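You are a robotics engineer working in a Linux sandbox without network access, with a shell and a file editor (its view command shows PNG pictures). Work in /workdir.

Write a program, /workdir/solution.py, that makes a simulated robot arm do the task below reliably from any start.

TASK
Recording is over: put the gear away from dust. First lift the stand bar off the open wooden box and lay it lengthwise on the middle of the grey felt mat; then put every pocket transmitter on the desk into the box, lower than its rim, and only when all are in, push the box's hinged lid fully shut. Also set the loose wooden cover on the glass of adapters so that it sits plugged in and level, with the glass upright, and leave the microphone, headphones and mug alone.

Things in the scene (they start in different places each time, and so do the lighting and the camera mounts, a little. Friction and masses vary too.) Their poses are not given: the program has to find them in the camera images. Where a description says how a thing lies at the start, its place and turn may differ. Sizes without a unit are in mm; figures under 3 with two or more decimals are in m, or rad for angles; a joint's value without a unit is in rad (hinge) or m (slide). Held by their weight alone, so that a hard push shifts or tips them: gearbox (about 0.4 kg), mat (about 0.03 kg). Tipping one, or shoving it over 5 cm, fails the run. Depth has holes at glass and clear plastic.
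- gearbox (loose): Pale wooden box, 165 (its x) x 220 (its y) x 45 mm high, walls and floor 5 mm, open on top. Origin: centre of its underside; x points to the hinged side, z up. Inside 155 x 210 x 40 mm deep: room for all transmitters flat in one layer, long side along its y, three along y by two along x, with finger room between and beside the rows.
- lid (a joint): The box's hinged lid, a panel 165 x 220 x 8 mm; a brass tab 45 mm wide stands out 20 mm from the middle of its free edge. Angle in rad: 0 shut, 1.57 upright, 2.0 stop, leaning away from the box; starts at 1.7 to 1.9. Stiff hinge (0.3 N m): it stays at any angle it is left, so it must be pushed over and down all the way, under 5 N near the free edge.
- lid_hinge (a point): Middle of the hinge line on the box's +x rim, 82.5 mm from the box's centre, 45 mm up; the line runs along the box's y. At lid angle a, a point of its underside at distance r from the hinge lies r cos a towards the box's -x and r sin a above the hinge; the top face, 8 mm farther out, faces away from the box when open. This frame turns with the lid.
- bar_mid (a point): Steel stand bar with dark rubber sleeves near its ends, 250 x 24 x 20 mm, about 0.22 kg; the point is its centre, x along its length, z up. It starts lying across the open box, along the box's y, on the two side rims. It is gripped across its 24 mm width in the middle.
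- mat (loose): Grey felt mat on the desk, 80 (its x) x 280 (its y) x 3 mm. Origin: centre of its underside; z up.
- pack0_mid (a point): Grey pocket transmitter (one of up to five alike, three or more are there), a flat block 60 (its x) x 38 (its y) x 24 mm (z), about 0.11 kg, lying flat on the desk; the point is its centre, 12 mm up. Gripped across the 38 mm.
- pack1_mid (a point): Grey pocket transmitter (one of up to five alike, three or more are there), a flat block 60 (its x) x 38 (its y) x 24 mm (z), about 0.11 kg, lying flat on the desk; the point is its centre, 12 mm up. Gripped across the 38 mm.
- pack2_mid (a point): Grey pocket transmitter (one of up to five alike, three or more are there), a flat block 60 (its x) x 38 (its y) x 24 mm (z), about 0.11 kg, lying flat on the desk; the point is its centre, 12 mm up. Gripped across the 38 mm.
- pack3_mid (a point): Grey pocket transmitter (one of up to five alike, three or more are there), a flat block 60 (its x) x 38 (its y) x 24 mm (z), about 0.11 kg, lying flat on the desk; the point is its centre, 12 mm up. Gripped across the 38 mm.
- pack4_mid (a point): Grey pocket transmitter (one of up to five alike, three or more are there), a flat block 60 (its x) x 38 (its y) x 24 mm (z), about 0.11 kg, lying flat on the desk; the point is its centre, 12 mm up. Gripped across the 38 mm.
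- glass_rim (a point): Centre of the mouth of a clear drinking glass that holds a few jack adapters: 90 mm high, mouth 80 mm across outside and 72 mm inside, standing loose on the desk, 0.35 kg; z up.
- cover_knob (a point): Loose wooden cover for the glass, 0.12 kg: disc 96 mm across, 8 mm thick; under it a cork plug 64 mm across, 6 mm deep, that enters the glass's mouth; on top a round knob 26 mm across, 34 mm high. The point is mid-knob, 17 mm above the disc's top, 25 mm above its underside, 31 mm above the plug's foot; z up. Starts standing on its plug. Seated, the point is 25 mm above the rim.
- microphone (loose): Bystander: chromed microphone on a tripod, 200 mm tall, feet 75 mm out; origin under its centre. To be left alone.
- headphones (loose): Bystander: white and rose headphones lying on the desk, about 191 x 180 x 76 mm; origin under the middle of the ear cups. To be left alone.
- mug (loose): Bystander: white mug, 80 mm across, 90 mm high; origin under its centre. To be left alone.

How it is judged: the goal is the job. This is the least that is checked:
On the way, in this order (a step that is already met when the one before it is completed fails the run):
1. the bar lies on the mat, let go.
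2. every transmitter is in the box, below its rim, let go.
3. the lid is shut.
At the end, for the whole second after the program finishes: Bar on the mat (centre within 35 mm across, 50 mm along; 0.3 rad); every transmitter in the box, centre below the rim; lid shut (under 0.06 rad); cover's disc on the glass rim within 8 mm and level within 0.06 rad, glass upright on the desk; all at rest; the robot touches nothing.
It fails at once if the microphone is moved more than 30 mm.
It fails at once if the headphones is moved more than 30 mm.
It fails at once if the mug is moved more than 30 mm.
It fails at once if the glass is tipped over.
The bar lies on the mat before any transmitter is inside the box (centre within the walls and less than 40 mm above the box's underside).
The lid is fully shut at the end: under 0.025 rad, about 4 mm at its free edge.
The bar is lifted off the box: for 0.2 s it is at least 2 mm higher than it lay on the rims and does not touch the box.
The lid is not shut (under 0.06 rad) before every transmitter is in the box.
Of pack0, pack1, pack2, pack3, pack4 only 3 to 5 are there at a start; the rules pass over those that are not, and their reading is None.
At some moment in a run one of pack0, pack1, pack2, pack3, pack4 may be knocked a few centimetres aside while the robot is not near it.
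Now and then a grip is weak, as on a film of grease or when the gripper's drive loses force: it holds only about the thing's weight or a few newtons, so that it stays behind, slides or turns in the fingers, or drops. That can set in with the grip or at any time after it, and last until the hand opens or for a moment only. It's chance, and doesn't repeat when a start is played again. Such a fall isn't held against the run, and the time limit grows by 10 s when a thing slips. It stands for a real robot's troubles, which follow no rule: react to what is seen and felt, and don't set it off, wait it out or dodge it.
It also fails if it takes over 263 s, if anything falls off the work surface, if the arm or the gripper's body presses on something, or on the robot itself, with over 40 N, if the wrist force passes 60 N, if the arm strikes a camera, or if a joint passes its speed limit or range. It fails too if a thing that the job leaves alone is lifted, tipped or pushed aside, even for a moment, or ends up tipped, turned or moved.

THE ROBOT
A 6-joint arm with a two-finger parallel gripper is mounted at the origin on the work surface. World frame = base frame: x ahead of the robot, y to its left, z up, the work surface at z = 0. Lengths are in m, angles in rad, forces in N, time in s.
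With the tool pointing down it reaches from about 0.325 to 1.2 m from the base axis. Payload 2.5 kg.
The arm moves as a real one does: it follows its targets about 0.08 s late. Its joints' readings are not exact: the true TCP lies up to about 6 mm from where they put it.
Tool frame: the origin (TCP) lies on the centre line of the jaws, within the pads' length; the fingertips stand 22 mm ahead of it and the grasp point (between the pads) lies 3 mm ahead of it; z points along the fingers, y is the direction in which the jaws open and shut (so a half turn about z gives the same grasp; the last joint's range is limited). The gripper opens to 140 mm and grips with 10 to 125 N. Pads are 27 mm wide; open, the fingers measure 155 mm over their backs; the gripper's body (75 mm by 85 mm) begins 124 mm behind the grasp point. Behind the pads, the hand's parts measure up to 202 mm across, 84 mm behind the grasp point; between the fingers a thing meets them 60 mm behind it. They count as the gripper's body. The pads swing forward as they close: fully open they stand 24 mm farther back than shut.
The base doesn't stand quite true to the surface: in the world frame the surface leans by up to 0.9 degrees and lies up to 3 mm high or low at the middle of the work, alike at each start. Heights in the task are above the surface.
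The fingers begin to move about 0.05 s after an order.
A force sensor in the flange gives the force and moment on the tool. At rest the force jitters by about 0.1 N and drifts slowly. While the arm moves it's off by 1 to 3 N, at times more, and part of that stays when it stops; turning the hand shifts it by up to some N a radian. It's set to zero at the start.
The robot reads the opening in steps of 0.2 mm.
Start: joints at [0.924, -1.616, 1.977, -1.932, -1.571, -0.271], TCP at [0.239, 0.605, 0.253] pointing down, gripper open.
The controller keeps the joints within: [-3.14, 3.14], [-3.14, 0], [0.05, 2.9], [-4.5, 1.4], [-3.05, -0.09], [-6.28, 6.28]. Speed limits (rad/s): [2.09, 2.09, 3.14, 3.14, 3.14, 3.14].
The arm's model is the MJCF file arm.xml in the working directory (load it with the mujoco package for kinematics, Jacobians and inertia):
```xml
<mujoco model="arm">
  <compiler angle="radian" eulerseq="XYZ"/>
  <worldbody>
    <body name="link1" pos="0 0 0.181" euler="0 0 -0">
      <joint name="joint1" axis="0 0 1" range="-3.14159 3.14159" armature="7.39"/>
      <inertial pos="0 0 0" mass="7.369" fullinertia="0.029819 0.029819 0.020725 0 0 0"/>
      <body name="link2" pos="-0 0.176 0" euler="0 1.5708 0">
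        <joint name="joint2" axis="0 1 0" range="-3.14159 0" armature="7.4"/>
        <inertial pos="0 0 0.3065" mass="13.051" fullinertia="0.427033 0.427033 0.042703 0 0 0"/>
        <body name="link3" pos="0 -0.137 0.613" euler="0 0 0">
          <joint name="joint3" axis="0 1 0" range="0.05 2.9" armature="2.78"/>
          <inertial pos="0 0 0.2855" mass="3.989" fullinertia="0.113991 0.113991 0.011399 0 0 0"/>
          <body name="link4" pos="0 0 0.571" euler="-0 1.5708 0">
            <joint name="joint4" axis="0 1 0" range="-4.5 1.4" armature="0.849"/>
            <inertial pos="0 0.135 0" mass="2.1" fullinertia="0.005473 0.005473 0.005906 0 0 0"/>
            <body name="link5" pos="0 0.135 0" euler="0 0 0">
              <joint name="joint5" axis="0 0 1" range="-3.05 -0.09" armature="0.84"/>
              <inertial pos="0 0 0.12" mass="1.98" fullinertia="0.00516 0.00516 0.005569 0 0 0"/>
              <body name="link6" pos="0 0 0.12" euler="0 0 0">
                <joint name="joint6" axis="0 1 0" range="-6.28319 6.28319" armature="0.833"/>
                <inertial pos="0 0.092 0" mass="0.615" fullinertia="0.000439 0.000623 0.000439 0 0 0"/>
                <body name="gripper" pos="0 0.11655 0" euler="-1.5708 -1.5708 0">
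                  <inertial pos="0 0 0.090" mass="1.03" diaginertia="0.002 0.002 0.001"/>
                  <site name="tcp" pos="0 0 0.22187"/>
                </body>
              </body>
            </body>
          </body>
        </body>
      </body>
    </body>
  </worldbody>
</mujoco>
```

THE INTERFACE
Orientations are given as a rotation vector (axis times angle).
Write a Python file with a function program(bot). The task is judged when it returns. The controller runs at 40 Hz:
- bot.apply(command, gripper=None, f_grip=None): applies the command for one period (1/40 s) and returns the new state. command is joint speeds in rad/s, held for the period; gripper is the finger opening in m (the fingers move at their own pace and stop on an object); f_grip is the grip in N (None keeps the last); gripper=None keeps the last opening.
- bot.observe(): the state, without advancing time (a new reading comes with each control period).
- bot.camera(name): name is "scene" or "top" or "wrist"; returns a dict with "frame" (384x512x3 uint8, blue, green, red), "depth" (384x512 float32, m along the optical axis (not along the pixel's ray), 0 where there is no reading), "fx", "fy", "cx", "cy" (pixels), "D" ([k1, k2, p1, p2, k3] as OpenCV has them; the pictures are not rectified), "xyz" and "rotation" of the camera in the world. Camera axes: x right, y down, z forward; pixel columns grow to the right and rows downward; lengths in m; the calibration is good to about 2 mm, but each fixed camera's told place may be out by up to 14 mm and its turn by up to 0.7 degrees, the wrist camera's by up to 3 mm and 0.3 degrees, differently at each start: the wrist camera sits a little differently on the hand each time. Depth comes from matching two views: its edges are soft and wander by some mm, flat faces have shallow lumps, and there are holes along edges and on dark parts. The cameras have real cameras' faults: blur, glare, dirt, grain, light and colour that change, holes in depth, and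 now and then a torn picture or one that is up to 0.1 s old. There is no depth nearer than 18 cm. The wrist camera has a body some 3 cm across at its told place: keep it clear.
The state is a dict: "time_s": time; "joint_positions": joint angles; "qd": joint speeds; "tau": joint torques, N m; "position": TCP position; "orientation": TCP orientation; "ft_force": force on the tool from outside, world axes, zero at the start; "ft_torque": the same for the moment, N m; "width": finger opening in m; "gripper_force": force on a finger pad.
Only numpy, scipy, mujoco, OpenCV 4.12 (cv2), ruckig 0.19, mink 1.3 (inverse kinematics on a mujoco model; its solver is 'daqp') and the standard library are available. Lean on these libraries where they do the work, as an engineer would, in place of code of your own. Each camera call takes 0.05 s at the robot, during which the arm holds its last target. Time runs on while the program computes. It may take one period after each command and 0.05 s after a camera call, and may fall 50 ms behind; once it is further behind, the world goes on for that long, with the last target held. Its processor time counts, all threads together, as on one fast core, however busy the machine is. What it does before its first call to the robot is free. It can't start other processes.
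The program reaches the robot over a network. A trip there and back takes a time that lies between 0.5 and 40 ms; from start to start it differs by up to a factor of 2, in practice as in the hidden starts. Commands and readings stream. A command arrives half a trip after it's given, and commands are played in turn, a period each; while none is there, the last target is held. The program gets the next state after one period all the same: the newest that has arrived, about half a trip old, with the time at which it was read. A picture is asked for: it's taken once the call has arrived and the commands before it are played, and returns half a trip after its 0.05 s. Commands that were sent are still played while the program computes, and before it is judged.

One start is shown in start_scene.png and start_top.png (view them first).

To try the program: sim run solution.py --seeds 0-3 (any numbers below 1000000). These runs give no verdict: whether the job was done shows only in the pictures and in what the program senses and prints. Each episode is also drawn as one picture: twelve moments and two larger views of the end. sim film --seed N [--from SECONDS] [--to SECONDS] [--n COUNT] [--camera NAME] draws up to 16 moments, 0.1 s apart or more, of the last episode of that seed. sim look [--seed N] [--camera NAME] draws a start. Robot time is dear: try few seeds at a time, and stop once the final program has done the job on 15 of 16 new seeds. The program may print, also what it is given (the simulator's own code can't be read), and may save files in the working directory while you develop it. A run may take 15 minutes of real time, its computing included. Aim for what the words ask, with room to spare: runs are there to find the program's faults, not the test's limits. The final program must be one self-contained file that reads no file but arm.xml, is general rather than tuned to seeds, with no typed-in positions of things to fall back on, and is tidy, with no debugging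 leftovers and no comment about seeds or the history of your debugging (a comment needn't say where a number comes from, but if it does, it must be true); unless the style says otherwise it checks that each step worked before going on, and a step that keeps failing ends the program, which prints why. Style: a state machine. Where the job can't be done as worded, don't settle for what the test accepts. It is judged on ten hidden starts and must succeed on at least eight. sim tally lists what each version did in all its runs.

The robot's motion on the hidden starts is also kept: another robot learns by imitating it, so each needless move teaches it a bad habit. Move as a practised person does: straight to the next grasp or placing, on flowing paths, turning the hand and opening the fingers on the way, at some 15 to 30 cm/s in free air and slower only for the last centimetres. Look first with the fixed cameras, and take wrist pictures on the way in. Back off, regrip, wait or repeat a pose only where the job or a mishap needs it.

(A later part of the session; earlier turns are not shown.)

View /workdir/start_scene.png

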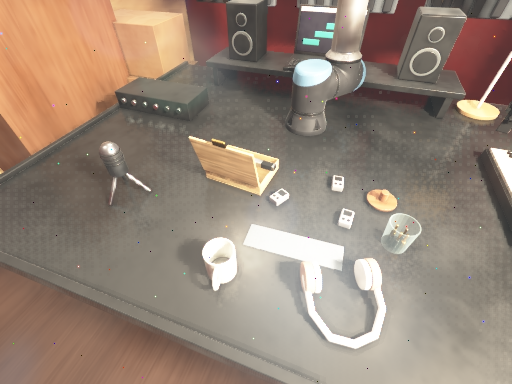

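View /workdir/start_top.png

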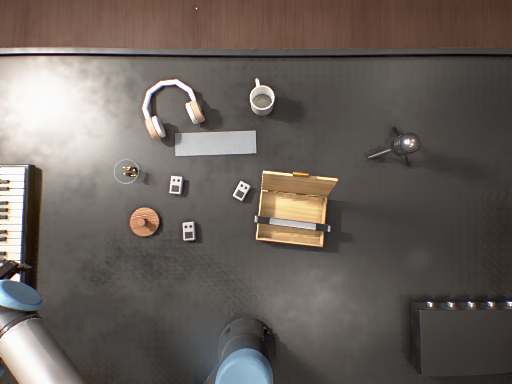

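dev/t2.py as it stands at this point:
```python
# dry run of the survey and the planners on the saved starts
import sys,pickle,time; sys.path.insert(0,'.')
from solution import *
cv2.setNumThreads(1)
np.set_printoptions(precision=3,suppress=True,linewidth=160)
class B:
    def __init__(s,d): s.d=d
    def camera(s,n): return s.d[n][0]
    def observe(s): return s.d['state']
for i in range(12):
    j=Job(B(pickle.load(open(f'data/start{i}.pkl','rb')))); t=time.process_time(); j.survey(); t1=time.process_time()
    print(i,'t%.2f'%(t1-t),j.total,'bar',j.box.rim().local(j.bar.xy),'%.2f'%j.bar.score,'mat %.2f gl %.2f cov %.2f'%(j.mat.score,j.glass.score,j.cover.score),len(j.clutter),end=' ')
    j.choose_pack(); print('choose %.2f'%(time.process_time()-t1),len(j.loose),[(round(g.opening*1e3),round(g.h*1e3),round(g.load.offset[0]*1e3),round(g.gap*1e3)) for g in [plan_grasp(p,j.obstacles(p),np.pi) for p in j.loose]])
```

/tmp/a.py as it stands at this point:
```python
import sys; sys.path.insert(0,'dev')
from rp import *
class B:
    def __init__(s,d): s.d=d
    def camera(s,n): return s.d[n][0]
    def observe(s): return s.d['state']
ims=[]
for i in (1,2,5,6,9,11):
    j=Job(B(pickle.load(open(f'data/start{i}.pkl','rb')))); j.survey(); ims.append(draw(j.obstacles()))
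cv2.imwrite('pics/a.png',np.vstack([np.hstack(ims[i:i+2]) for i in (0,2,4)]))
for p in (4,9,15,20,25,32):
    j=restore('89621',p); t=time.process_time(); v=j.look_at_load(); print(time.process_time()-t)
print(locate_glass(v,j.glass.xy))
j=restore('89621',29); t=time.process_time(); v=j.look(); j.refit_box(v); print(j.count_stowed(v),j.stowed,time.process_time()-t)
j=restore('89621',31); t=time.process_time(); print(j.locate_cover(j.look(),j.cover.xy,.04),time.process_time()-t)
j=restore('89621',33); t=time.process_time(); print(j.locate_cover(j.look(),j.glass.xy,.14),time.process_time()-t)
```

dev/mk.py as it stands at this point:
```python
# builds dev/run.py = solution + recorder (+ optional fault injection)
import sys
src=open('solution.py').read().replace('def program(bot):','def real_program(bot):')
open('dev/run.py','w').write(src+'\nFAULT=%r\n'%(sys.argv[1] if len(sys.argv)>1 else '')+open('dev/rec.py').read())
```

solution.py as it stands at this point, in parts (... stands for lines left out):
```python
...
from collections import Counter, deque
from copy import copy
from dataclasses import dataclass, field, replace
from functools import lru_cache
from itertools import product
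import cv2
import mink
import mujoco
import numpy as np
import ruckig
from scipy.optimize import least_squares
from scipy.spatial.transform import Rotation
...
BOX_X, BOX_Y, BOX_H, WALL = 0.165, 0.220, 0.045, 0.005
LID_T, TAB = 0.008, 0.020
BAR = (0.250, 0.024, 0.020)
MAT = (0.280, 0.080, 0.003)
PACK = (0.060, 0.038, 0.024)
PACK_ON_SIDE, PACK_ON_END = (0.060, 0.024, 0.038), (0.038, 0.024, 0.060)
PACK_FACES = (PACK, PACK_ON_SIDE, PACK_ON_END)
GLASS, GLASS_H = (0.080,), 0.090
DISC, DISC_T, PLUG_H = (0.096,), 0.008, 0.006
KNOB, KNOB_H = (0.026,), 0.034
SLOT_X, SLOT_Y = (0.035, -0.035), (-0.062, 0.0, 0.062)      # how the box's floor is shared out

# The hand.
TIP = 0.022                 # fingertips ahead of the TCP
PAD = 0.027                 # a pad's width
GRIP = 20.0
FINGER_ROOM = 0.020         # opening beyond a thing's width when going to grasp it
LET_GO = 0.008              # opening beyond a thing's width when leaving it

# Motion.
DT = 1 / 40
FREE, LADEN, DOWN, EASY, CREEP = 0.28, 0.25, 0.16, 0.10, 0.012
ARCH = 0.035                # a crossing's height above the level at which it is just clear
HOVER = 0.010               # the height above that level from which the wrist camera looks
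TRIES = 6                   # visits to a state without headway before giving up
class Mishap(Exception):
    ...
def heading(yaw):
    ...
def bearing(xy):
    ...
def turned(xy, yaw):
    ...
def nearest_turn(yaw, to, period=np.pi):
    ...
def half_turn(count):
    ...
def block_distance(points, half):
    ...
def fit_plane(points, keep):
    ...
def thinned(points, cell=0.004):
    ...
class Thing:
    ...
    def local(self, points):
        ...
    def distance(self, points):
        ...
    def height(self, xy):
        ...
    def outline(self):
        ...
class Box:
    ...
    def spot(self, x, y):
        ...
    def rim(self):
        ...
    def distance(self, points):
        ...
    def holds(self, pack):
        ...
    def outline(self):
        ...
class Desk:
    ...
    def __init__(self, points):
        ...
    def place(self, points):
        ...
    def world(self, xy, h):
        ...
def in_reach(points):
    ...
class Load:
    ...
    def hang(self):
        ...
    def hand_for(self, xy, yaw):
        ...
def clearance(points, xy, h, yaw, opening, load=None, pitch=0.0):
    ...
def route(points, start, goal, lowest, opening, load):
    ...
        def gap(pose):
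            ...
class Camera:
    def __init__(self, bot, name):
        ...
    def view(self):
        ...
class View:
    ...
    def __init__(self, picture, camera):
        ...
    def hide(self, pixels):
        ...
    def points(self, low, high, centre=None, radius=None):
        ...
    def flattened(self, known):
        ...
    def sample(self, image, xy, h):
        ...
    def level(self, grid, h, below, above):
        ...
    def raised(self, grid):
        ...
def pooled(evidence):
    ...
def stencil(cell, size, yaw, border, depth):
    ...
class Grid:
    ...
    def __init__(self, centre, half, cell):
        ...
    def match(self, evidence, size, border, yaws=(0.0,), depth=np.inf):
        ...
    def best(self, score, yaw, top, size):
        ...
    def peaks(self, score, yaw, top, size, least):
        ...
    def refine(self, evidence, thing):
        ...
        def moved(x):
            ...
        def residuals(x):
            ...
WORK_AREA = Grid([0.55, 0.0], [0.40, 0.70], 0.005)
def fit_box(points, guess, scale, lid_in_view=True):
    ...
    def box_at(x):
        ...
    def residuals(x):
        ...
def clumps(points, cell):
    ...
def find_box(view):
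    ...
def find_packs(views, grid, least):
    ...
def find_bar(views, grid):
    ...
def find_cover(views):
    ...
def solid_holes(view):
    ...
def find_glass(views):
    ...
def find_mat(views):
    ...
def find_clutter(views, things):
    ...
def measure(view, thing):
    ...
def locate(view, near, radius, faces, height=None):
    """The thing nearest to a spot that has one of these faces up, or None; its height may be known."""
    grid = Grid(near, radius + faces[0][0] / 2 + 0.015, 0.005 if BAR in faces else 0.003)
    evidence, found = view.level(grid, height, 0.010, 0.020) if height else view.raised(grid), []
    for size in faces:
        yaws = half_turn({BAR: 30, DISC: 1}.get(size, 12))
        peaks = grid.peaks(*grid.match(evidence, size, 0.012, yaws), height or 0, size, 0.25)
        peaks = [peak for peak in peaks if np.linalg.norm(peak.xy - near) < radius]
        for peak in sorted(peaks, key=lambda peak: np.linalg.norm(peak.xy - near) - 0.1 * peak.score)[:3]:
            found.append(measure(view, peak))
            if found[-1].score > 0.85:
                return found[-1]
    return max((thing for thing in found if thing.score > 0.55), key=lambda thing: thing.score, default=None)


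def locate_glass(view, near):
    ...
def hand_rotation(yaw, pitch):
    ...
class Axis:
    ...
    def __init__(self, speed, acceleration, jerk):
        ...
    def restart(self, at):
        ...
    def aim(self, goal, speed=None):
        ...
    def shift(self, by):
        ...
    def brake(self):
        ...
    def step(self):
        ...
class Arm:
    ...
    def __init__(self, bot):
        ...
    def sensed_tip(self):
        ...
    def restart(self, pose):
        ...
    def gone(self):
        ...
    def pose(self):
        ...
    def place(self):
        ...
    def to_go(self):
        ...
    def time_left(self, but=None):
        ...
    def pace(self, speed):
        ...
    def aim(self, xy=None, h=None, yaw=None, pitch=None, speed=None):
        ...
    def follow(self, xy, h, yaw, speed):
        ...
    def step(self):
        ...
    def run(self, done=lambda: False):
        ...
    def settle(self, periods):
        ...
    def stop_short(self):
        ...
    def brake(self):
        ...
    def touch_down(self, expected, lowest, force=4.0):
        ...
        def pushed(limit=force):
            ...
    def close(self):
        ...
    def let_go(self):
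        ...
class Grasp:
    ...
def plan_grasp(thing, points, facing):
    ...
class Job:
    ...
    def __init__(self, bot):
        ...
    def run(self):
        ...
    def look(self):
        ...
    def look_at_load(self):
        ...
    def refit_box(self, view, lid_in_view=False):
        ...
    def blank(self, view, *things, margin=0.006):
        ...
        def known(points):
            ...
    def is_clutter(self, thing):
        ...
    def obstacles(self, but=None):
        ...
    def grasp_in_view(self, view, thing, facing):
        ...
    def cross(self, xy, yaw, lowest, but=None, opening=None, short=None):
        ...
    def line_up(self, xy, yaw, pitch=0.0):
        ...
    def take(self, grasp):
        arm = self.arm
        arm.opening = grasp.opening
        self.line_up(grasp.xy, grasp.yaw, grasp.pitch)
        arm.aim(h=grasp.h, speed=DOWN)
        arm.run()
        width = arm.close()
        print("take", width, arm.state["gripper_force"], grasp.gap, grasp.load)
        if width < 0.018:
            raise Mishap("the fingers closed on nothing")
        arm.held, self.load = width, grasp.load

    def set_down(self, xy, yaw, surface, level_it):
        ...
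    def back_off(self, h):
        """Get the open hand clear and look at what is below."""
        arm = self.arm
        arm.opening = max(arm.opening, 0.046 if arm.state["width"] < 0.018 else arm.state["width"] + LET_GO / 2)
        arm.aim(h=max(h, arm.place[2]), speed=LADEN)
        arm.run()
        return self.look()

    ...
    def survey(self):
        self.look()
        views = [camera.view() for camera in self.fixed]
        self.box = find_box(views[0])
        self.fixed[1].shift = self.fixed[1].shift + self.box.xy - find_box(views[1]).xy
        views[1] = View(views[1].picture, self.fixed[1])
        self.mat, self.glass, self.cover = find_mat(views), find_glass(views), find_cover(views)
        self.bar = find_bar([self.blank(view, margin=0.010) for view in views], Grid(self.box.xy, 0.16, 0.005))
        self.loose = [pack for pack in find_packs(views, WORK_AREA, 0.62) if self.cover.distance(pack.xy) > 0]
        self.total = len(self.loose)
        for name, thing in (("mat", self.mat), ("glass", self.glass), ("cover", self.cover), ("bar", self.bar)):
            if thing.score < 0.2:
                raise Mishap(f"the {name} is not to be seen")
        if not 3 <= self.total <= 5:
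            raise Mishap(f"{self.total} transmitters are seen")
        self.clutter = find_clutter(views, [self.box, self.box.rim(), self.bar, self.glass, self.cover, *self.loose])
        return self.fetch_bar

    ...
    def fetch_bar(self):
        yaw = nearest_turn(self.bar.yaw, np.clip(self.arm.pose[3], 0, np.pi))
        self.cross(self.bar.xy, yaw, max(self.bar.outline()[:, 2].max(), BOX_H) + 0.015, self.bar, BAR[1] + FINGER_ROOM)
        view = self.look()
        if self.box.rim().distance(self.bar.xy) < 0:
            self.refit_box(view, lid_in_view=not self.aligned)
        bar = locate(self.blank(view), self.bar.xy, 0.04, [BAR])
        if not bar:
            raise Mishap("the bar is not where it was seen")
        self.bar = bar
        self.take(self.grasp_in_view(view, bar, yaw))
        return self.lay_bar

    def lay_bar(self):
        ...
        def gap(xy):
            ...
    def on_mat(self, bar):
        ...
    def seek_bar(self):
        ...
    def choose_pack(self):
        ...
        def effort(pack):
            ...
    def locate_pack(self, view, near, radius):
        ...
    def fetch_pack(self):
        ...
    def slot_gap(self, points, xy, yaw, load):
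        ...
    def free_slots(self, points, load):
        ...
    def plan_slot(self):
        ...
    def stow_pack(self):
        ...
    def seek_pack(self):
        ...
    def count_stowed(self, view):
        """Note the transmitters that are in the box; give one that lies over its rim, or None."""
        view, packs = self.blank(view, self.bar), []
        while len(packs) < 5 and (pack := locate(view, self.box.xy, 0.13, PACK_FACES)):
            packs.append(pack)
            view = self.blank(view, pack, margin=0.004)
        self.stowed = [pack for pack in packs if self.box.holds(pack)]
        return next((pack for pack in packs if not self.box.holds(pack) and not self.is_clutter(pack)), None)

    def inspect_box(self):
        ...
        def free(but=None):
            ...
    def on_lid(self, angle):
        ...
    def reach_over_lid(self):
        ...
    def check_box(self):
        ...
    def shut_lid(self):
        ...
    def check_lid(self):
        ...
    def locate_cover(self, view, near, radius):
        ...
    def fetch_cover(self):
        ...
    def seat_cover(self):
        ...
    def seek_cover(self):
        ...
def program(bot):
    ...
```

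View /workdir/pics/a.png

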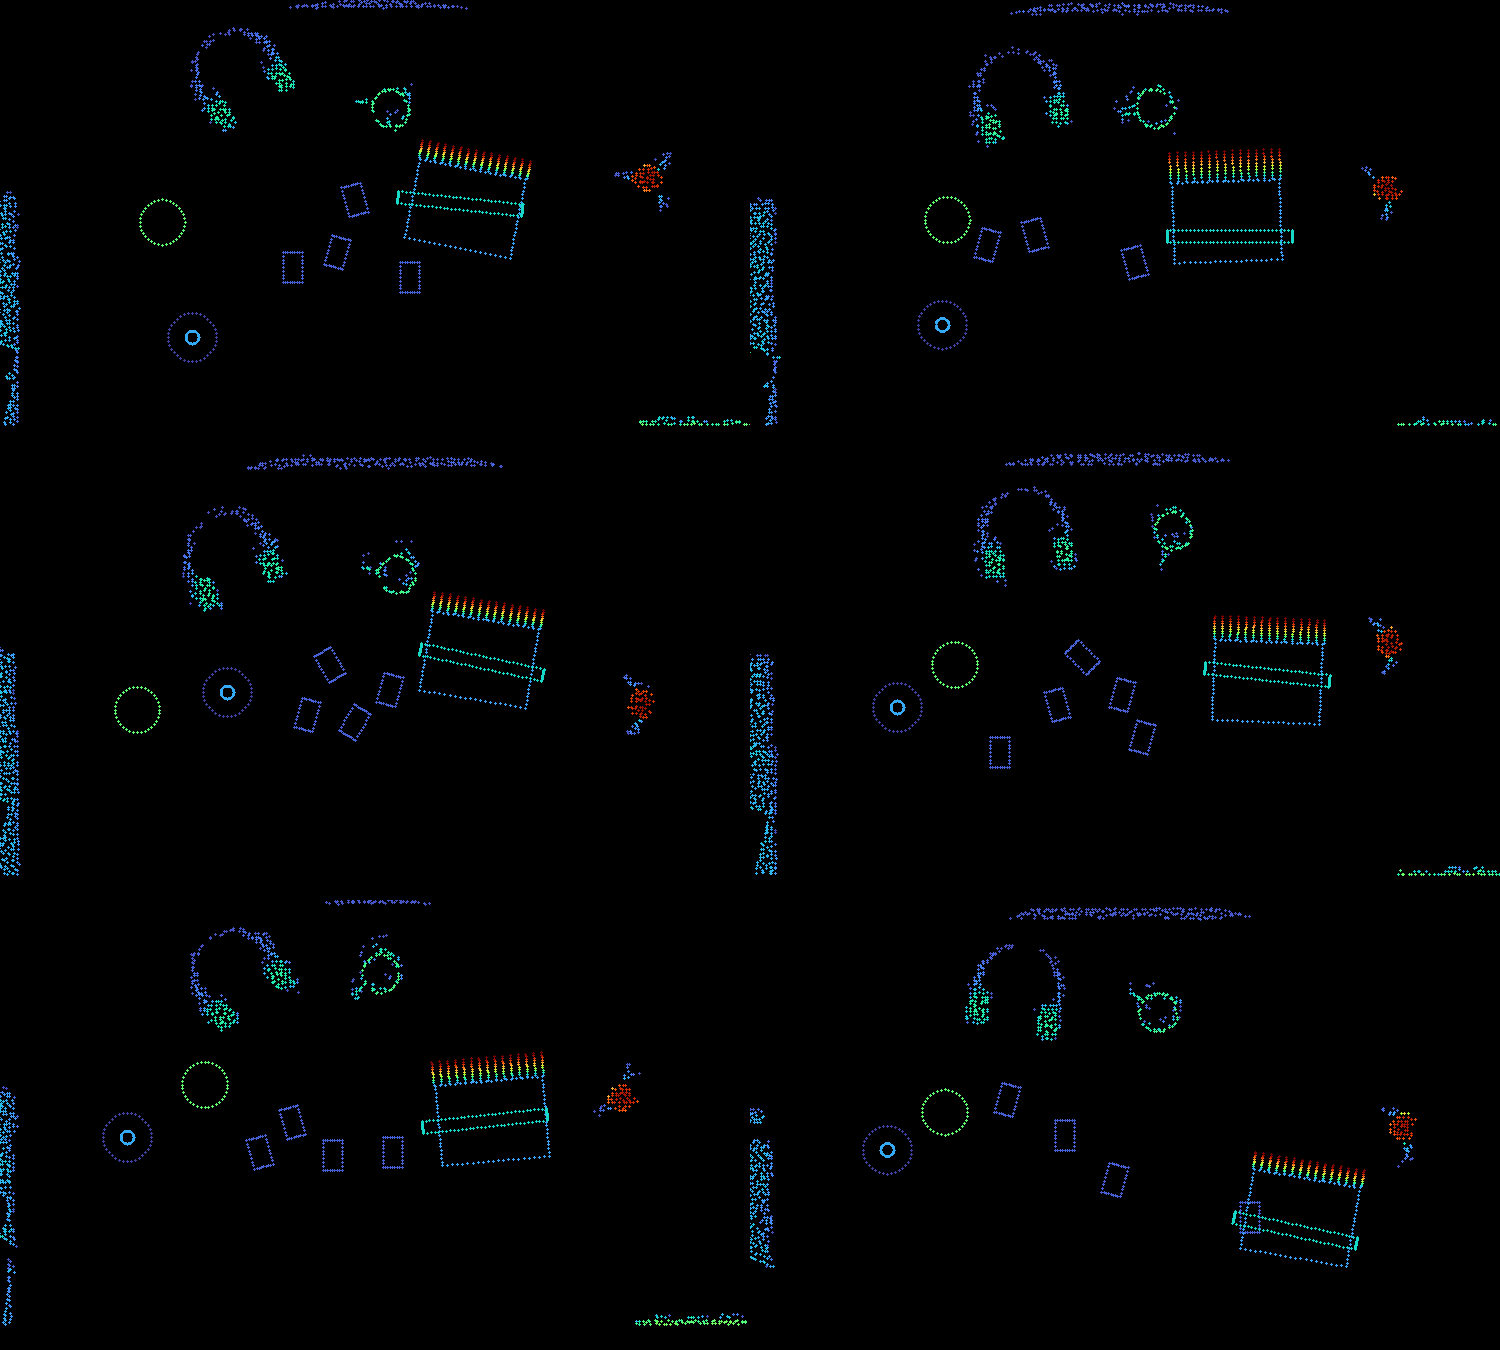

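```bash
cd /workdir; cat > dev/ed.py <<'E'
s=open('solution.py').read()
def rep(x,y):
    global s
    assert s.count(x)==1,(s.count(x),x); s=s.replace(x,y)
def between(a,b,y):
    global s
    i=s.index(a); j=s.index(b,i); s=s[:i]+y+s[j:]
def save(): open('solution.py','w').write(s)
E
cat > /tmp/e.py <<'E'
exec(open('dev/ed.py').read())
rep('''find_packs(views, WORK_AREA, 0.62) if self.cover.distance(pack.xy) > 0]''','''find_packs(views, WORK_AREA, 0.62)
                      if min(thing.distance(pack.xy) for thing in (self.cover, self.bar, self.box.rim())) > 0.01]''')
rep('''            found.append(measure(view, peak))
            if found[-1].score > 0.85:
                return found[-1]
''','''            thing = measure(view, peak)
            if size in PACK_FACES and thing.top < size[2] - 0.005:
                continue
            if thing.score > 0.85:
                return thing
            found.append(thing)
''')
s=s.replace('< 0.018:\n                self.held','< EMPTY:\n                self.held').replace('arm.state["width"] < 0.018','arm.state["width"] < EMPTY')
rep('''        if width < 0.018:
            raise Mishap("the fingers closed on nothing")
''','''        if abs(width - grasp.load.width) > 0.007:
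            raise Mishap("the fingers closed on nothing" if width < EMPTY else "the grip is askew")
''')
rep("LET_GO = 0.008 ","EMPTY = 0.015               # narrower than anything that is carried\nLET_GO = 0.008 ")
rep("self.bar.xy, 0.04, [BAR]","self.bar.xy, 0.05, [BAR]")
between("        view, packs = self.blank(view, self.bar), []","        self.stowed = [pack for pack in packs if",'''        view, grid = self.blank(view, self.bar, margin=0.008), Grid(self.box.xy, 0.14, 0.003)
        flat = grid.match(view.level(grid, WALL + PACK[2], 0.008, 0.008), PACK, 0.010, half_turn(12))
        packs = [measure(view, peak) for peak in grid.peaks(*flat, WALL + PACK[2], PACK, 0.7)
                 if self.box.rim().distance(peak.xy) < 0]
        while len(packs) < self.total:
            pack = locate(self.blank(view, *packs, margin=0.004), self.box.xy, 0.13, PACK_FACES)
            if not pack:
                break
            packs.append(pack)
''')
save()
E
python /tmp/e.py; python dev/t2.py | cut -c1-14 | xargs; python /tmp/a.py | tail -3 | rev | cut -c1-60 | rev; python dev/mk.py; sim run dev/run.py --seeds 2,6,11
```

```text
0 t1.19 3 bar 1 t1.10 4 bar 2 t0.77 3 bar 3 t1.30 3 bar 4 t1.25 4 bar 5 t1.05 4 bar 6 t1.13 5 bar 7 t1.22 4 bar 8 t1.10 3 bar 9 t1.18 4 bar 10 t0.82 4 bar 11 t0.80 3 bar
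seed 2: ran (63.63 s, 2.03 s of it while the program computed)
  peaks (forces smoothed over 0.04 s; joint_speed as a share of its limit): {'wrist_N': 11.82, 'joint_speed': 0.61}
  printed:
    take 0.022848 21.672162115573883 0.015122155283480418 Load(length=0.25, width=0.024, thickness=0.02, below=0.005000000000000001, offset=array([0, 0]), tilt=np.float64(-0.0008462921676985626))
    load 0.9821958456973294 Load(length=0.25, width=0.024, thickness=0.02, below=np.float64(0.005564202743915763), offset=array([-0.0012, -0.    ]), tilt=np.float64(0.0015486574610450213))
    down True -0.0008014611355098011
    take 0.03696 20.086700320243835 0.02104619390000423 Load(length=0.06, width=0.038, thickness=0.024, below=0.005000000000000001, offset=array([0, 0]), tilt=np.float64(-0.0013593831705434709))
    load 0.9961977186311787 Load(length=0.06, width=0.038, thickness=0.024, below=np.float64(0.005612667699127556), offset=array([0.0002, 0.    ]), tilt=np.float64(-0.007294798131418045))
    down True -0.00043408644732208495
    take 0.03696 19.86721694469452 0.03459500236563723 Load(length=0.06, width=0.038, thickness=0.024, below=0.005000000000000001, offset=array([0, 0]), tilt=np.float64(-0.0020340695836473708))
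    load 0.9741219963031423 Load(length=0.06, width=0.038, thickness=0.024, below=np.float64(0.005637876888835262), offset=array([0.0001, 0.    ]), tilt=np.float64(0.00019836083296317938))
    down True -0.0002725612578432955
    take 0.03696 19.909533262252808 0.02626552673632612 Load(length=0.06, width=0.038, thickness=0.024, below=0.005000000000000001, offset=array([0, 0]), tilt=np.float64(-0.004481532157453975))
    load 0.9711191335740073 Load(length=0.06, width=0.038, thickness=0.024, below=np.float64(0.005653148397253678), offset=array([ 0.0016, -0.    ]), tilt=np.float64(-0.0004980848845264512))
    down True -0.0003431558414338969
    take 0.03696 19.983640909194946 0.028274652303975818 Load(length=0.06, width=0.038, thickness=0.024, below=0.005000000000000001, offset=array([0, 0]), tilt=np.float64(-0.0013506054723551578))
    load 0.9927404718693285 Load(length=0.06, width=0.038, thickness=0.024, below=np.float64(0.005598394852974552), offset=array([0.0009, 0.    ]), tilt=np.float64(-0.002202751558767167))
    down True -0.0005778831316320216
    lid True -0.003010995299115589
    lid angle 0.0008119016865844961
    take 0.024696 19.9214968085289 0.0 Load(length=0.096, width=0.096, thickness=0.014, below=0.02, offset=array([0., 0.]), tilt=0.0)
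    46.4 s, fetch_cover: the grip is askew
    Thing(xy=array([0.336 , 0.3619]), yaw=np.float64(0.0), top=np.float64(0.013899998976880223), size=(0.096,), score=0.9947712418300654, slope=array([-0.0052, -0.0011])) Thing(xy=array([0.4649, 0.3531]), yaw=np.float64(0.0), top=0.09, size=(0.08,), score=0.785209596157074, slope=array([0., 0.]))
    take 0.024696 19.926547408103943 0.0 Load(length=0.096, width=0.096, thickness=0.014, below=0.02, offset=array([0., 0.]), tilt=0.0)
    49.4 s, fetch_cover: the grip is askew
    Thing(xy=array([0.3361, 0.3607]), yaw=np.float64(0.0), top=np.float64(0.013900708112801814), size=(0.096,), score=0.9868766404199475, slope=array([ 0.0006, -0.0003])) Thing(xy=array([0.4649, 0.3531]), yaw=np.float64(0.0), top=0.09, size=(0.08,), score=0.785209596157074, slope=array([0., 0.]))
    take 0.024696 19.763580858707428 0.0 Load(length=0.096, width=0.096, thickness=0.014, below=0.02, offset=array([0., 0.]), tilt=0.0)
    52.3 s, fetch_cover: the grip is askew
    Thing(xy=array([0.3362, 0.3596]), yaw=np.float64(0.0), top=np.float64(0.013896266237286889), size=(0.096,), score=0.9947678221059516, slope=array([-0.0005,  0.0007])) Thing(xy=array([0.4649, 0.3531]), yaw=np.float64(0.0), top=0.09, size=(0.08,), score=0.785209596157074, slope=array([0., 0.]))
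    take 0.024696 19.941563308238983 0.0 Load(length=0.096, width=0.096, thickness=0.014, below=0.02, offset=array([0., 0.]), tilt=0.0)
    55.2 s, fetch_cover: the grip is askew
    Thing(xy=array([0.3366, 0.3583]), yaw=np.float64(0.0), top=np.float64(0.0139454891690189), size=(0.096,), score=0.9921052631578947, slope=array([ 0.0009, -0.0013])) Thing(xy=array([0.4649, 0.3531]), yaw=np.float64(0.0), top=0.09, size=(0.08,), score=0.785209596157074, slope=array([0., 0.]))
    take 0.024696 19.940907061100006 0.0 Load(length=0.096, width=0.096, thickness=0.014, below=0.02, offset=array([0., 0.]), tilt=0.0)
    58.2 s, fetch_cover: the grip is askew
    Thing(xy=array([0.3365, 0.3571]), yaw=np.float64(0.0), top=np.float64(0.013988109914154662), size=(0.096,), score=0.9907894736842106, slope=array([ 0.0003, -0.0017])) Thing(xy=array([0.4649, 0.3531]), yaw=np.float64(0.0), top=0.09, size=(0.08,), score=0.785209596157074, slope=array([0., 0.]))
    take 0.024696 19.657395780086517 0.0 Load(length=0.096, width=0.096, thickness=0.014, below=0.02, offset=array([0., 0.]), tilt=0.0)
    61.1 s, fetch_cover: the grip is askew
    Thing(xy=array([0.3367, 0.3566]), yaw=np.float64(0.0), top=np.float64(0.01394254002769798), size=(0.096,), score=0.9973787680209698, slope=array([-0.0027,  0.0006])) Thing(xy=array([0.4649, 0.3531]), yaw=np.float64(0.0), top=0.09, size=(0.08,), score=0.785209596157074, slope=array([0., 0.]))
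    Giving up: fetch_cover keeps failing (the grip is askew).
    KEY 02682 survey@0.0 fetch_bar@0.0 lay_bar@6.4 choose_pack@9.8 fetch_pack@9.8 stow_pack@13.2 choose_pack@17.1 fetch_pack@17.1 stow_pack@20.2 choose_pack@23.5 fetch_pack@23.5 stow_pack@26.6 choose_pack@29.9 fetch_pack@29.9 stow_pack@33.0 choose_pack@36.3 check_box@36.3 shut_lid@38.7 check_lid@42.0 fetch_cover@42.0 seek_cover@46.4 fetch_cover@47.3 seek_cover@49.4 fetch_cover@50.3 seek_cover@52.3 fetch_cover@53.2 seek_cover@55.2 fetch_cover@56.2 seek_cover@58.2 fetch_cover@59.1 seek_cover@61.1
seed 6: stopped at 72.00 s: the program stopped with an error, or used up its computing time (72.0 s, 1.7 s of it while the program computed)
  peaks (forces smoothed over 0.04 s; joint_speed as a share of its limit): {'wrist_N': 16.3, 'joint_speed': 0.56}
  printed:
    Traceback (most recent call last):
      File "/workdir/dev/run.py", line 1280, in program
        pickle.dump(dict(log=r.log,pics=r.pics,ev=r.ev),open(f'data/run{key}.pkl','wb'))
        ~~~~~~~~~~~^^^^^^^^^^^^^^^^^^^^^^^^^^^^^^^^^^^^^^^^^^^^^^^^^^^^^^^^^^^^^^^^^^^^^
    OSError: [Errno 27] File too large
    take 0.022848 21.05462282896042 0.022651550725991017 Load(length=0.25, width=0.024, thickness=0.02, below=0.005000000000000001, offset=array([0, 0]), tilt=np.float64(-0.0008193588767432487))
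    load 0.9846301633045149 Load(length=0.25, width=0.024, thickness=0.02, below=np.float64(0.005254298057891221), offset=array([-0.0001, -0.    ]), tilt=np.float64(0.002829764938408399))
    down True 0.003868340792864352
    take 0.03696 20.24570882320404 0.024915229601964285 Load(length=0.06, width=0.038, thickness=0.024, below=0.005000000000000001, offset=array([0, 0]), tilt=np.float64(-0.006410746561581131))
    load 0.9961832061068703 Load(length=0.06, width=0.038, thickness=0.024, below=np.float64(0.005286861884846027), offset=array([0.0003, 0.    ]), tilt=np.float64(-0.0031376326617620826))
    down True 1.275974860691538e-06
    take 0.03696 20.313854813575745 0.03827988906298071 Load(length=0.06, width=0.038, thickness=0.024, below=0.005000000000000001, offset=array([0, 0]), tilt=np.float64(-0.008253958031386828))
    load 0.9887640449438202 Load(length=0.06, width=0.038, thickness=0.024, below=np.float64(0.005395307811209095), offset=array([0.0004, 0.    ]), tilt=np.float64(-0.004791629460617417))
    down True -7.36123912957248e-05
    take 0.03696 20.392344295978546 0.023335509518351925 Load(length=0.06, width=0.038, thickness=0.024, below=0.005000000000000001, offset=array([0, 0]), tilt=np.float64(-0.00703137569385002))
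    load 0.9851301115241635 Load(length=0.06, width=0.038, thickness=0.024, below=np.float64(0.005326187632864875), offset=array([0.0008, 0.    ]), tilt=np.float64(-0.0020831210517405696))
    down True -5.671602562525458e-05
    take 0.03696 20.211497247219086 0.03254823728978537 Load(length=0.06, width=0.038, thickness=0.024, below=0.005000000000000001, offset=array([0, 0]), tilt=np.float64(-0.004440242032467653))
    load 0.9925650557620818 Load(length=0.06, width=0.038, thickness=0.024, below=np.float64(0.005219888785146266), offset=array([ 0.0007, -0.    ]), tilt=np.float64(0.00686237506822868))
    down True 3.064503877062922e-05
    take 0.03696 20.38116216659546 0.022323199529761664 Load(length=0.06, width=0.038, thickness=0.024, below=0.005000000000000001, offset=array([0, 0]), tilt=np.float64(0.002884194462759921))
    load 1.0 Load(length=0.06, width=0.038, thickness=0.024, below=np.float64(0.00525826709692926), offset=array([ 0.0005, -0.    ]), tilt=np.float64(-0.0033799357875748033))
    down True -2.927186534064461e-05
    lid True -0.0035272974705191154
    lid angle 0.002462593132688015
    take 0.024696 19.93656814098358 0.0 Load(length=0.096, width=0.096, thickness=0.014, below=0.02, offset=array([0., 0.]), tilt=0.0)
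    56.2 s, fetch_cover: the grip is askew
    Thing(xy=array([0.4976, 0.4616]), yaw=np.float64(0.0), top=np.float64(0.013921958485435638), size=(0.096,), score=0.9986675549633578, slope=array([0.0007, 0.0051])) Thing(xy=array([0.5784, 0.3413]), yaw=np.float64(0.0), top=0.09, size=(0.08,), score=0.822075605392456, slope=array([0., 0.]))
    take 0.024696 19.893634021282196 0.0 Load(length=0.096, width=0.096, thickness=0.014, below=0.02, offset=array([0., 0.]), tilt=0.0)
    59.2 s, fetch_cover: the grip is askew
    Thing(xy=array([0.4971, 0.4611]), yaw=np.float64(0.0), top=np.float64(0.01386662263681478), size=(0.096,), score=0.99867197875166, slope=array([-0.003 ,  0.0046])) Thing(xy=array([0.5784, 0.3413]), yaw=np.float64(0.0), top=0.09, size=(0.08,), score=0.822075605392456, slope=array([0., 0.]))
    take 0.024696 19.781315624713898 0.0 Load(length=0.096, width=0.096, thickness=0.014, below=0.02, offset=array([0., 0.]), tilt=0.0)
    62.1 s, fetch_cover: the grip is askew
    Thing(xy=array([0.4967, 0.461 ]), yaw=np.float64(0.0), top=np.float64(0.013910257057698175), size=(0.096,), score=0.9973351099267155, slope=array([0.0002, 0.0075])) Thing(xy=array([0.5784, 0.3413]), yaw=np.float64(0.0), top=0.09, size=(0.08,), score=0.822075605392456, slope=array([0., 0.]))
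    take 0.024696 19.79678750038147 0.0 Load(length=0.096, width=0.096, thickness=0.014, below=0.02, offset=array([0., 0.]), tilt=0.0)
    65.1 s, fetch_cover: the grip is askew
    Thing(xy=array([0.4962, 0.4606]), yaw=np.float64(0.0), top=np.float64(0.013887761994626713), size=(0.096,), score=0.9973315543695798, slope=array([-0.0013,  0.0044])) Thing(xy=array([0.5784, 0.3413]), yaw=np.float64(0.0), top=0.09, size=(0.08,), score=0.822075605392456, slope=array([0., 0.]))
    take 0.024696 19.821788370609283 0.0 Load(length=0.096, width=0.096, thickness=0.014, below=0.02, offset=array([0., 0.]), tilt=0.0)
    68.1 s, fetch_cover: the grip is askew
    Thing(xy=array([0.4956, 0.4602]), yaw=np.float64(0.0), top=np.float64(0.013913443330582486), size=(0.096,), score=1.0, slope=array([-0.0015,  0.0032])) Thing(xy=array([0.5784, 0.3413]), yaw=np.float64(0.0), top=0.09, size=(0.08,), score=0.822075605392456, slope=array([0., 0.]))
    take 0.024696 19.79476422071457 0.0 Load(length=0.096, width=0.096, thickness=0.014, below=0.02, offset=array([0., 0.]), tilt=0.0)
    71.0 s, fetch_cover: the grip is askew
    Thing(xy=array([0.4949, 0.46  ]), yaw=np.float64(0.0), top=np.float64(0.01386733385156879), size=(0.096,), score=0.9973082099596231, slope=array([0.0013, 0.0035])) Thing(xy=array([0.5784, 0.3413]), yaw=np.float64(0.0), top=0.09, size=(0.08,), score=0.822075605392456, slope=array([0., 0.]))
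    Giving up: fetch_cover keeps failing (the grip is askew).
    KEY 94131 survey@0.0 fetch_bar@0.0 lay_bar@6.0 choose_pack@9.4 fetch_pack@9.4 stow_pack@12.6 choose_pack@16.7 fetch_pack@16.7 stow_pack@20.1 choose_pack@23.5 fetch_pack@23.5 stow_pack@26.8 choose_pack@30.1 fetch_pack@30.1 stow_pack@33.7 choose_pack@37.7 fetch_pack@37.7 stow_pack@41.6 choose_pack@45.8 check_box@45.8 shut_lid@48.1 check_lid@51.7 fetch_cover@51.7 seek_cover@56.2 fetch_cover@57.2 seek_cover@59.2 fetch_cover@60.1 seek_cover@62.1 fetch_cover@63.1 seek_cover@65.1 fetch_cover@66.0 seek_cover@68.1 fetch_cover@69.0 seek_cover@71.0
seed 11: ran (62.55 s, 2.17 s of it while the program computed)
  peaks (forces smoothed over 0.04 s; joint_speed as a share of its limit): {'wrist_N': 16.33, 'joint_speed': 0.58}
  printed:
    take 0.022848 21.986162960529327 0.05771045392843366 Load(length=0.25, width=0.024, thickness=0.02, below=0.005000000000000001, offset=array([0, 0]), tilt=np.float64(-0.00028866352936831956))
    load 0.9920477137176938 Load(length=0.25, width=0.024, thickness=0.02, below=np.float64(0.0077102944459758425), offset=array([-0.0002, -0.    ]), tilt=np.float64(0.014841217397103854))
    down True -0.00018454518549152008
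    take 0.037128 20.07089138031006 0.009075892676024919 Load(length=0.06, width=0.038, thickness=0.024, below=0.005000000000000001, offset=array([0, 0]), tilt=np.float64(-0.007828710790277105))
    load 0.9962335216572504 Load(length=0.06, width=0.038, thickness=0.024, below=np.float64(0.004923978685017517), offset=array([ 0.0006, -0.    ]), tilt=np.float64(0.004763661484703562))
    down True 0.0004402374811281152
    take 0.037128 19.956108927726746 0.020921429341540204 Load(length=0.06, width=0.038, thickness=0.024, below=0.005000000000000001, offset=array([0, 0]), tilt=np.float64(-0.016566500980297376))
    load 0.9962825278810409 Load(length=0.06, width=0.038, thickness=0.024, below=np.float64(0.005012508222780092), offset=array([ 0.0009, -0.    ]), tilt=np.float64(7.225690835587983e-05))
    down True 0.00034373175015502567
    take 0.037128 20.348858535289764 0.024465103502087485 Load(length=0.06, width=0.038, thickness=0.024, below=0.005000000000000001, offset=array([0, 0]), tilt=np.float64(0.00046979567115660367))
    load 0.9962121212121212 Load(length=0.06, width=0.038, thickness=0.024, below=np.float64(0.0050486998634569555), offset=array([0.0001, 0.    ]), tilt=np.float64(-0.004416248329591981))
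    down False -0.004047706533893662
    lid True 0.001568715624965071
    lid angle 0.004804649672504932
    take 0.024863999999999997 19.828215837478638 0.0 Load(length=0.096, width=0.096, thickness=0.014, below=0.02, offset=array([0., 0.]), tilt=0.0)
    45.6 s, fetch_cover: the grip is askew
    Thing(xy=array([0.5231, 0.4729]), yaw=np.float64(0.0), top=np.float64(0.014071415111433559), size=(0.096,), score=0.9973386560212908, slope=array([-0.0005,  0.0026])) Thing(xy=array([0.5885, 0.3572]), yaw=np.float64(0.0), top=0.09, size=(0.08,), score=0.8111853003501892, slope=array([0., 0.]))
    take 0.024863999999999997 19.855959713459015 0.0 Load(length=0.096, width=0.096, thickness=0.014, below=0.02, offset=array([0., 0.]), tilt=0.0)
    48.5 s, fetch_cover: the grip is askew
    Thing(xy=array([0.5215, 0.4727]), yaw=np.float64(0.0), top=np.float64(0.014152932262792968), size=(0.096,), score=0.9986876640419947, slope=array([0.002 , 0.0003])) Thing(xy=array([0.5885, 0.3572]), yaw=np.float64(0.0), top=0.09, size=(0.08,), score=0.8111853003501892, slope=array([0., 0.]))
    take 0.024863999999999997 19.962217211723328 0.0 Load(length=0.096, width=0.096, thickness=0.014, below=0.02, offset=array([0., 0.]), tilt=0.0)
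    51.4 s, fetch_cover: the grip is askew
    Thing(xy=array([0.5204, 0.4724]), yaw=np.float64(0.0), top=np.float64(0.01406126313702666), size=(0.096,), score=0.9946984758117959, slope=array([ 0.0024, -0.0016])) Thing(xy=array([0.5885, 0.3572]), yaw=np.float64(0.0), top=0.09, size=(0.08,), score=0.8111853003501892, slope=array([0., 0.]))
    take 0.024863999999999997 19.837505221366882 0.0 Load(length=0.096, width=0.096, thickness=0.014, below=0.02, offset=array([0., 0.]), tilt=0.0)
    54.4 s, fetch_cover: the grip is askew
    Thing(xy=array([0.5191, 0.4716]), yaw=np.float64(0.0), top=np.float64(0.01405092936265562), size=(0.096,), score=0.9973839110529757, slope=array([0.0017, 0.0014])) Thing(xy=array([0.5885, 0.3572]), yaw=np.float64(0.0), top=0.09, size=(0.08,), score=0.8111853003501892, slope=array([0., 0.]))
    take 0.024863999999999997 19.908332526683807 0.0 Load(length=0.096, width=0.096, thickness=0.014, below=0.02, offset=array([0., 0.]), tilt=0.0)
    57.3 s, fetch_cover: the grip is askew
    Thing(xy=array([0.5181, 0.4711]), yaw=np.float64(0.0), top=np.float64(0.014067821721144307), size=(0.096,), score=0.9960732984293194, slope=array([-0.0023, -0.0026])) Thing(xy=array([0.5885, 0.3572]), yaw=np.float64(0.0), top=0.09, size=(0.08,), score=0.8111853003501892, slope=array([0., 0.]))
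    take 0.024863999999999997 19.97716248035431 0.0 Load(length=0.096, width=0.096, thickness=0.014, below=0.02, offset=array([0., 0.]), tilt=0.0)
    60.2 s, fetch_cover: the grip is askew
    Thing(xy=array([0.5172, 0.4699]), yaw=np.float64(0.0), top=np.float64(0.013984623615325598), size=(0.096,), score=0.997370151216305, slope=array([ 0.0002, -0.0003])) Thing(xy=array([0.5885, 0.3572]), yaw=np.float64(0.0), top=0.09, size=(0.08,), score=0.8111853003501892, slope=array([0., 0.]))
    Giving up: fetch_cover keeps failing (the grip is askew).
    KEY 85739 survey@0.0 fetch_bar@0.0 lay_bar@6.8 choose_pack@10.8 fetch_pack@10.8 stow_pack@14.0 choose_pack@18.3 fetch_pack@18.3 stow_pack@21.8 choose_pack@25.7 fetch_pack@25.7 stow_pack@30.4 choose_pack@35.5 check_box@35.5 shut_lid@37.7 check_lid@40.7 fetch_cover@40.7 seek_cover@45.6 fetch_cover@46.5 seek_cover@48.5 fetch_cover@49.5 seek_cover@51.4 fetch_cover@52.4 seek_cover@54.4 fetch_cover@55.3 seek_cover@57.3 fetch_cover@58.2 seek_cover@60.2
seed 2 drawn, picture: /workdir/pics/film_19_2.png
seed 6 drawn, picture: /workdir/pics/film_19_6.png
seed 11 drawn, picture: /workdir/pics/film_19_11.png
3 run
bash: rev: command not found
bash: rev: command not found
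```

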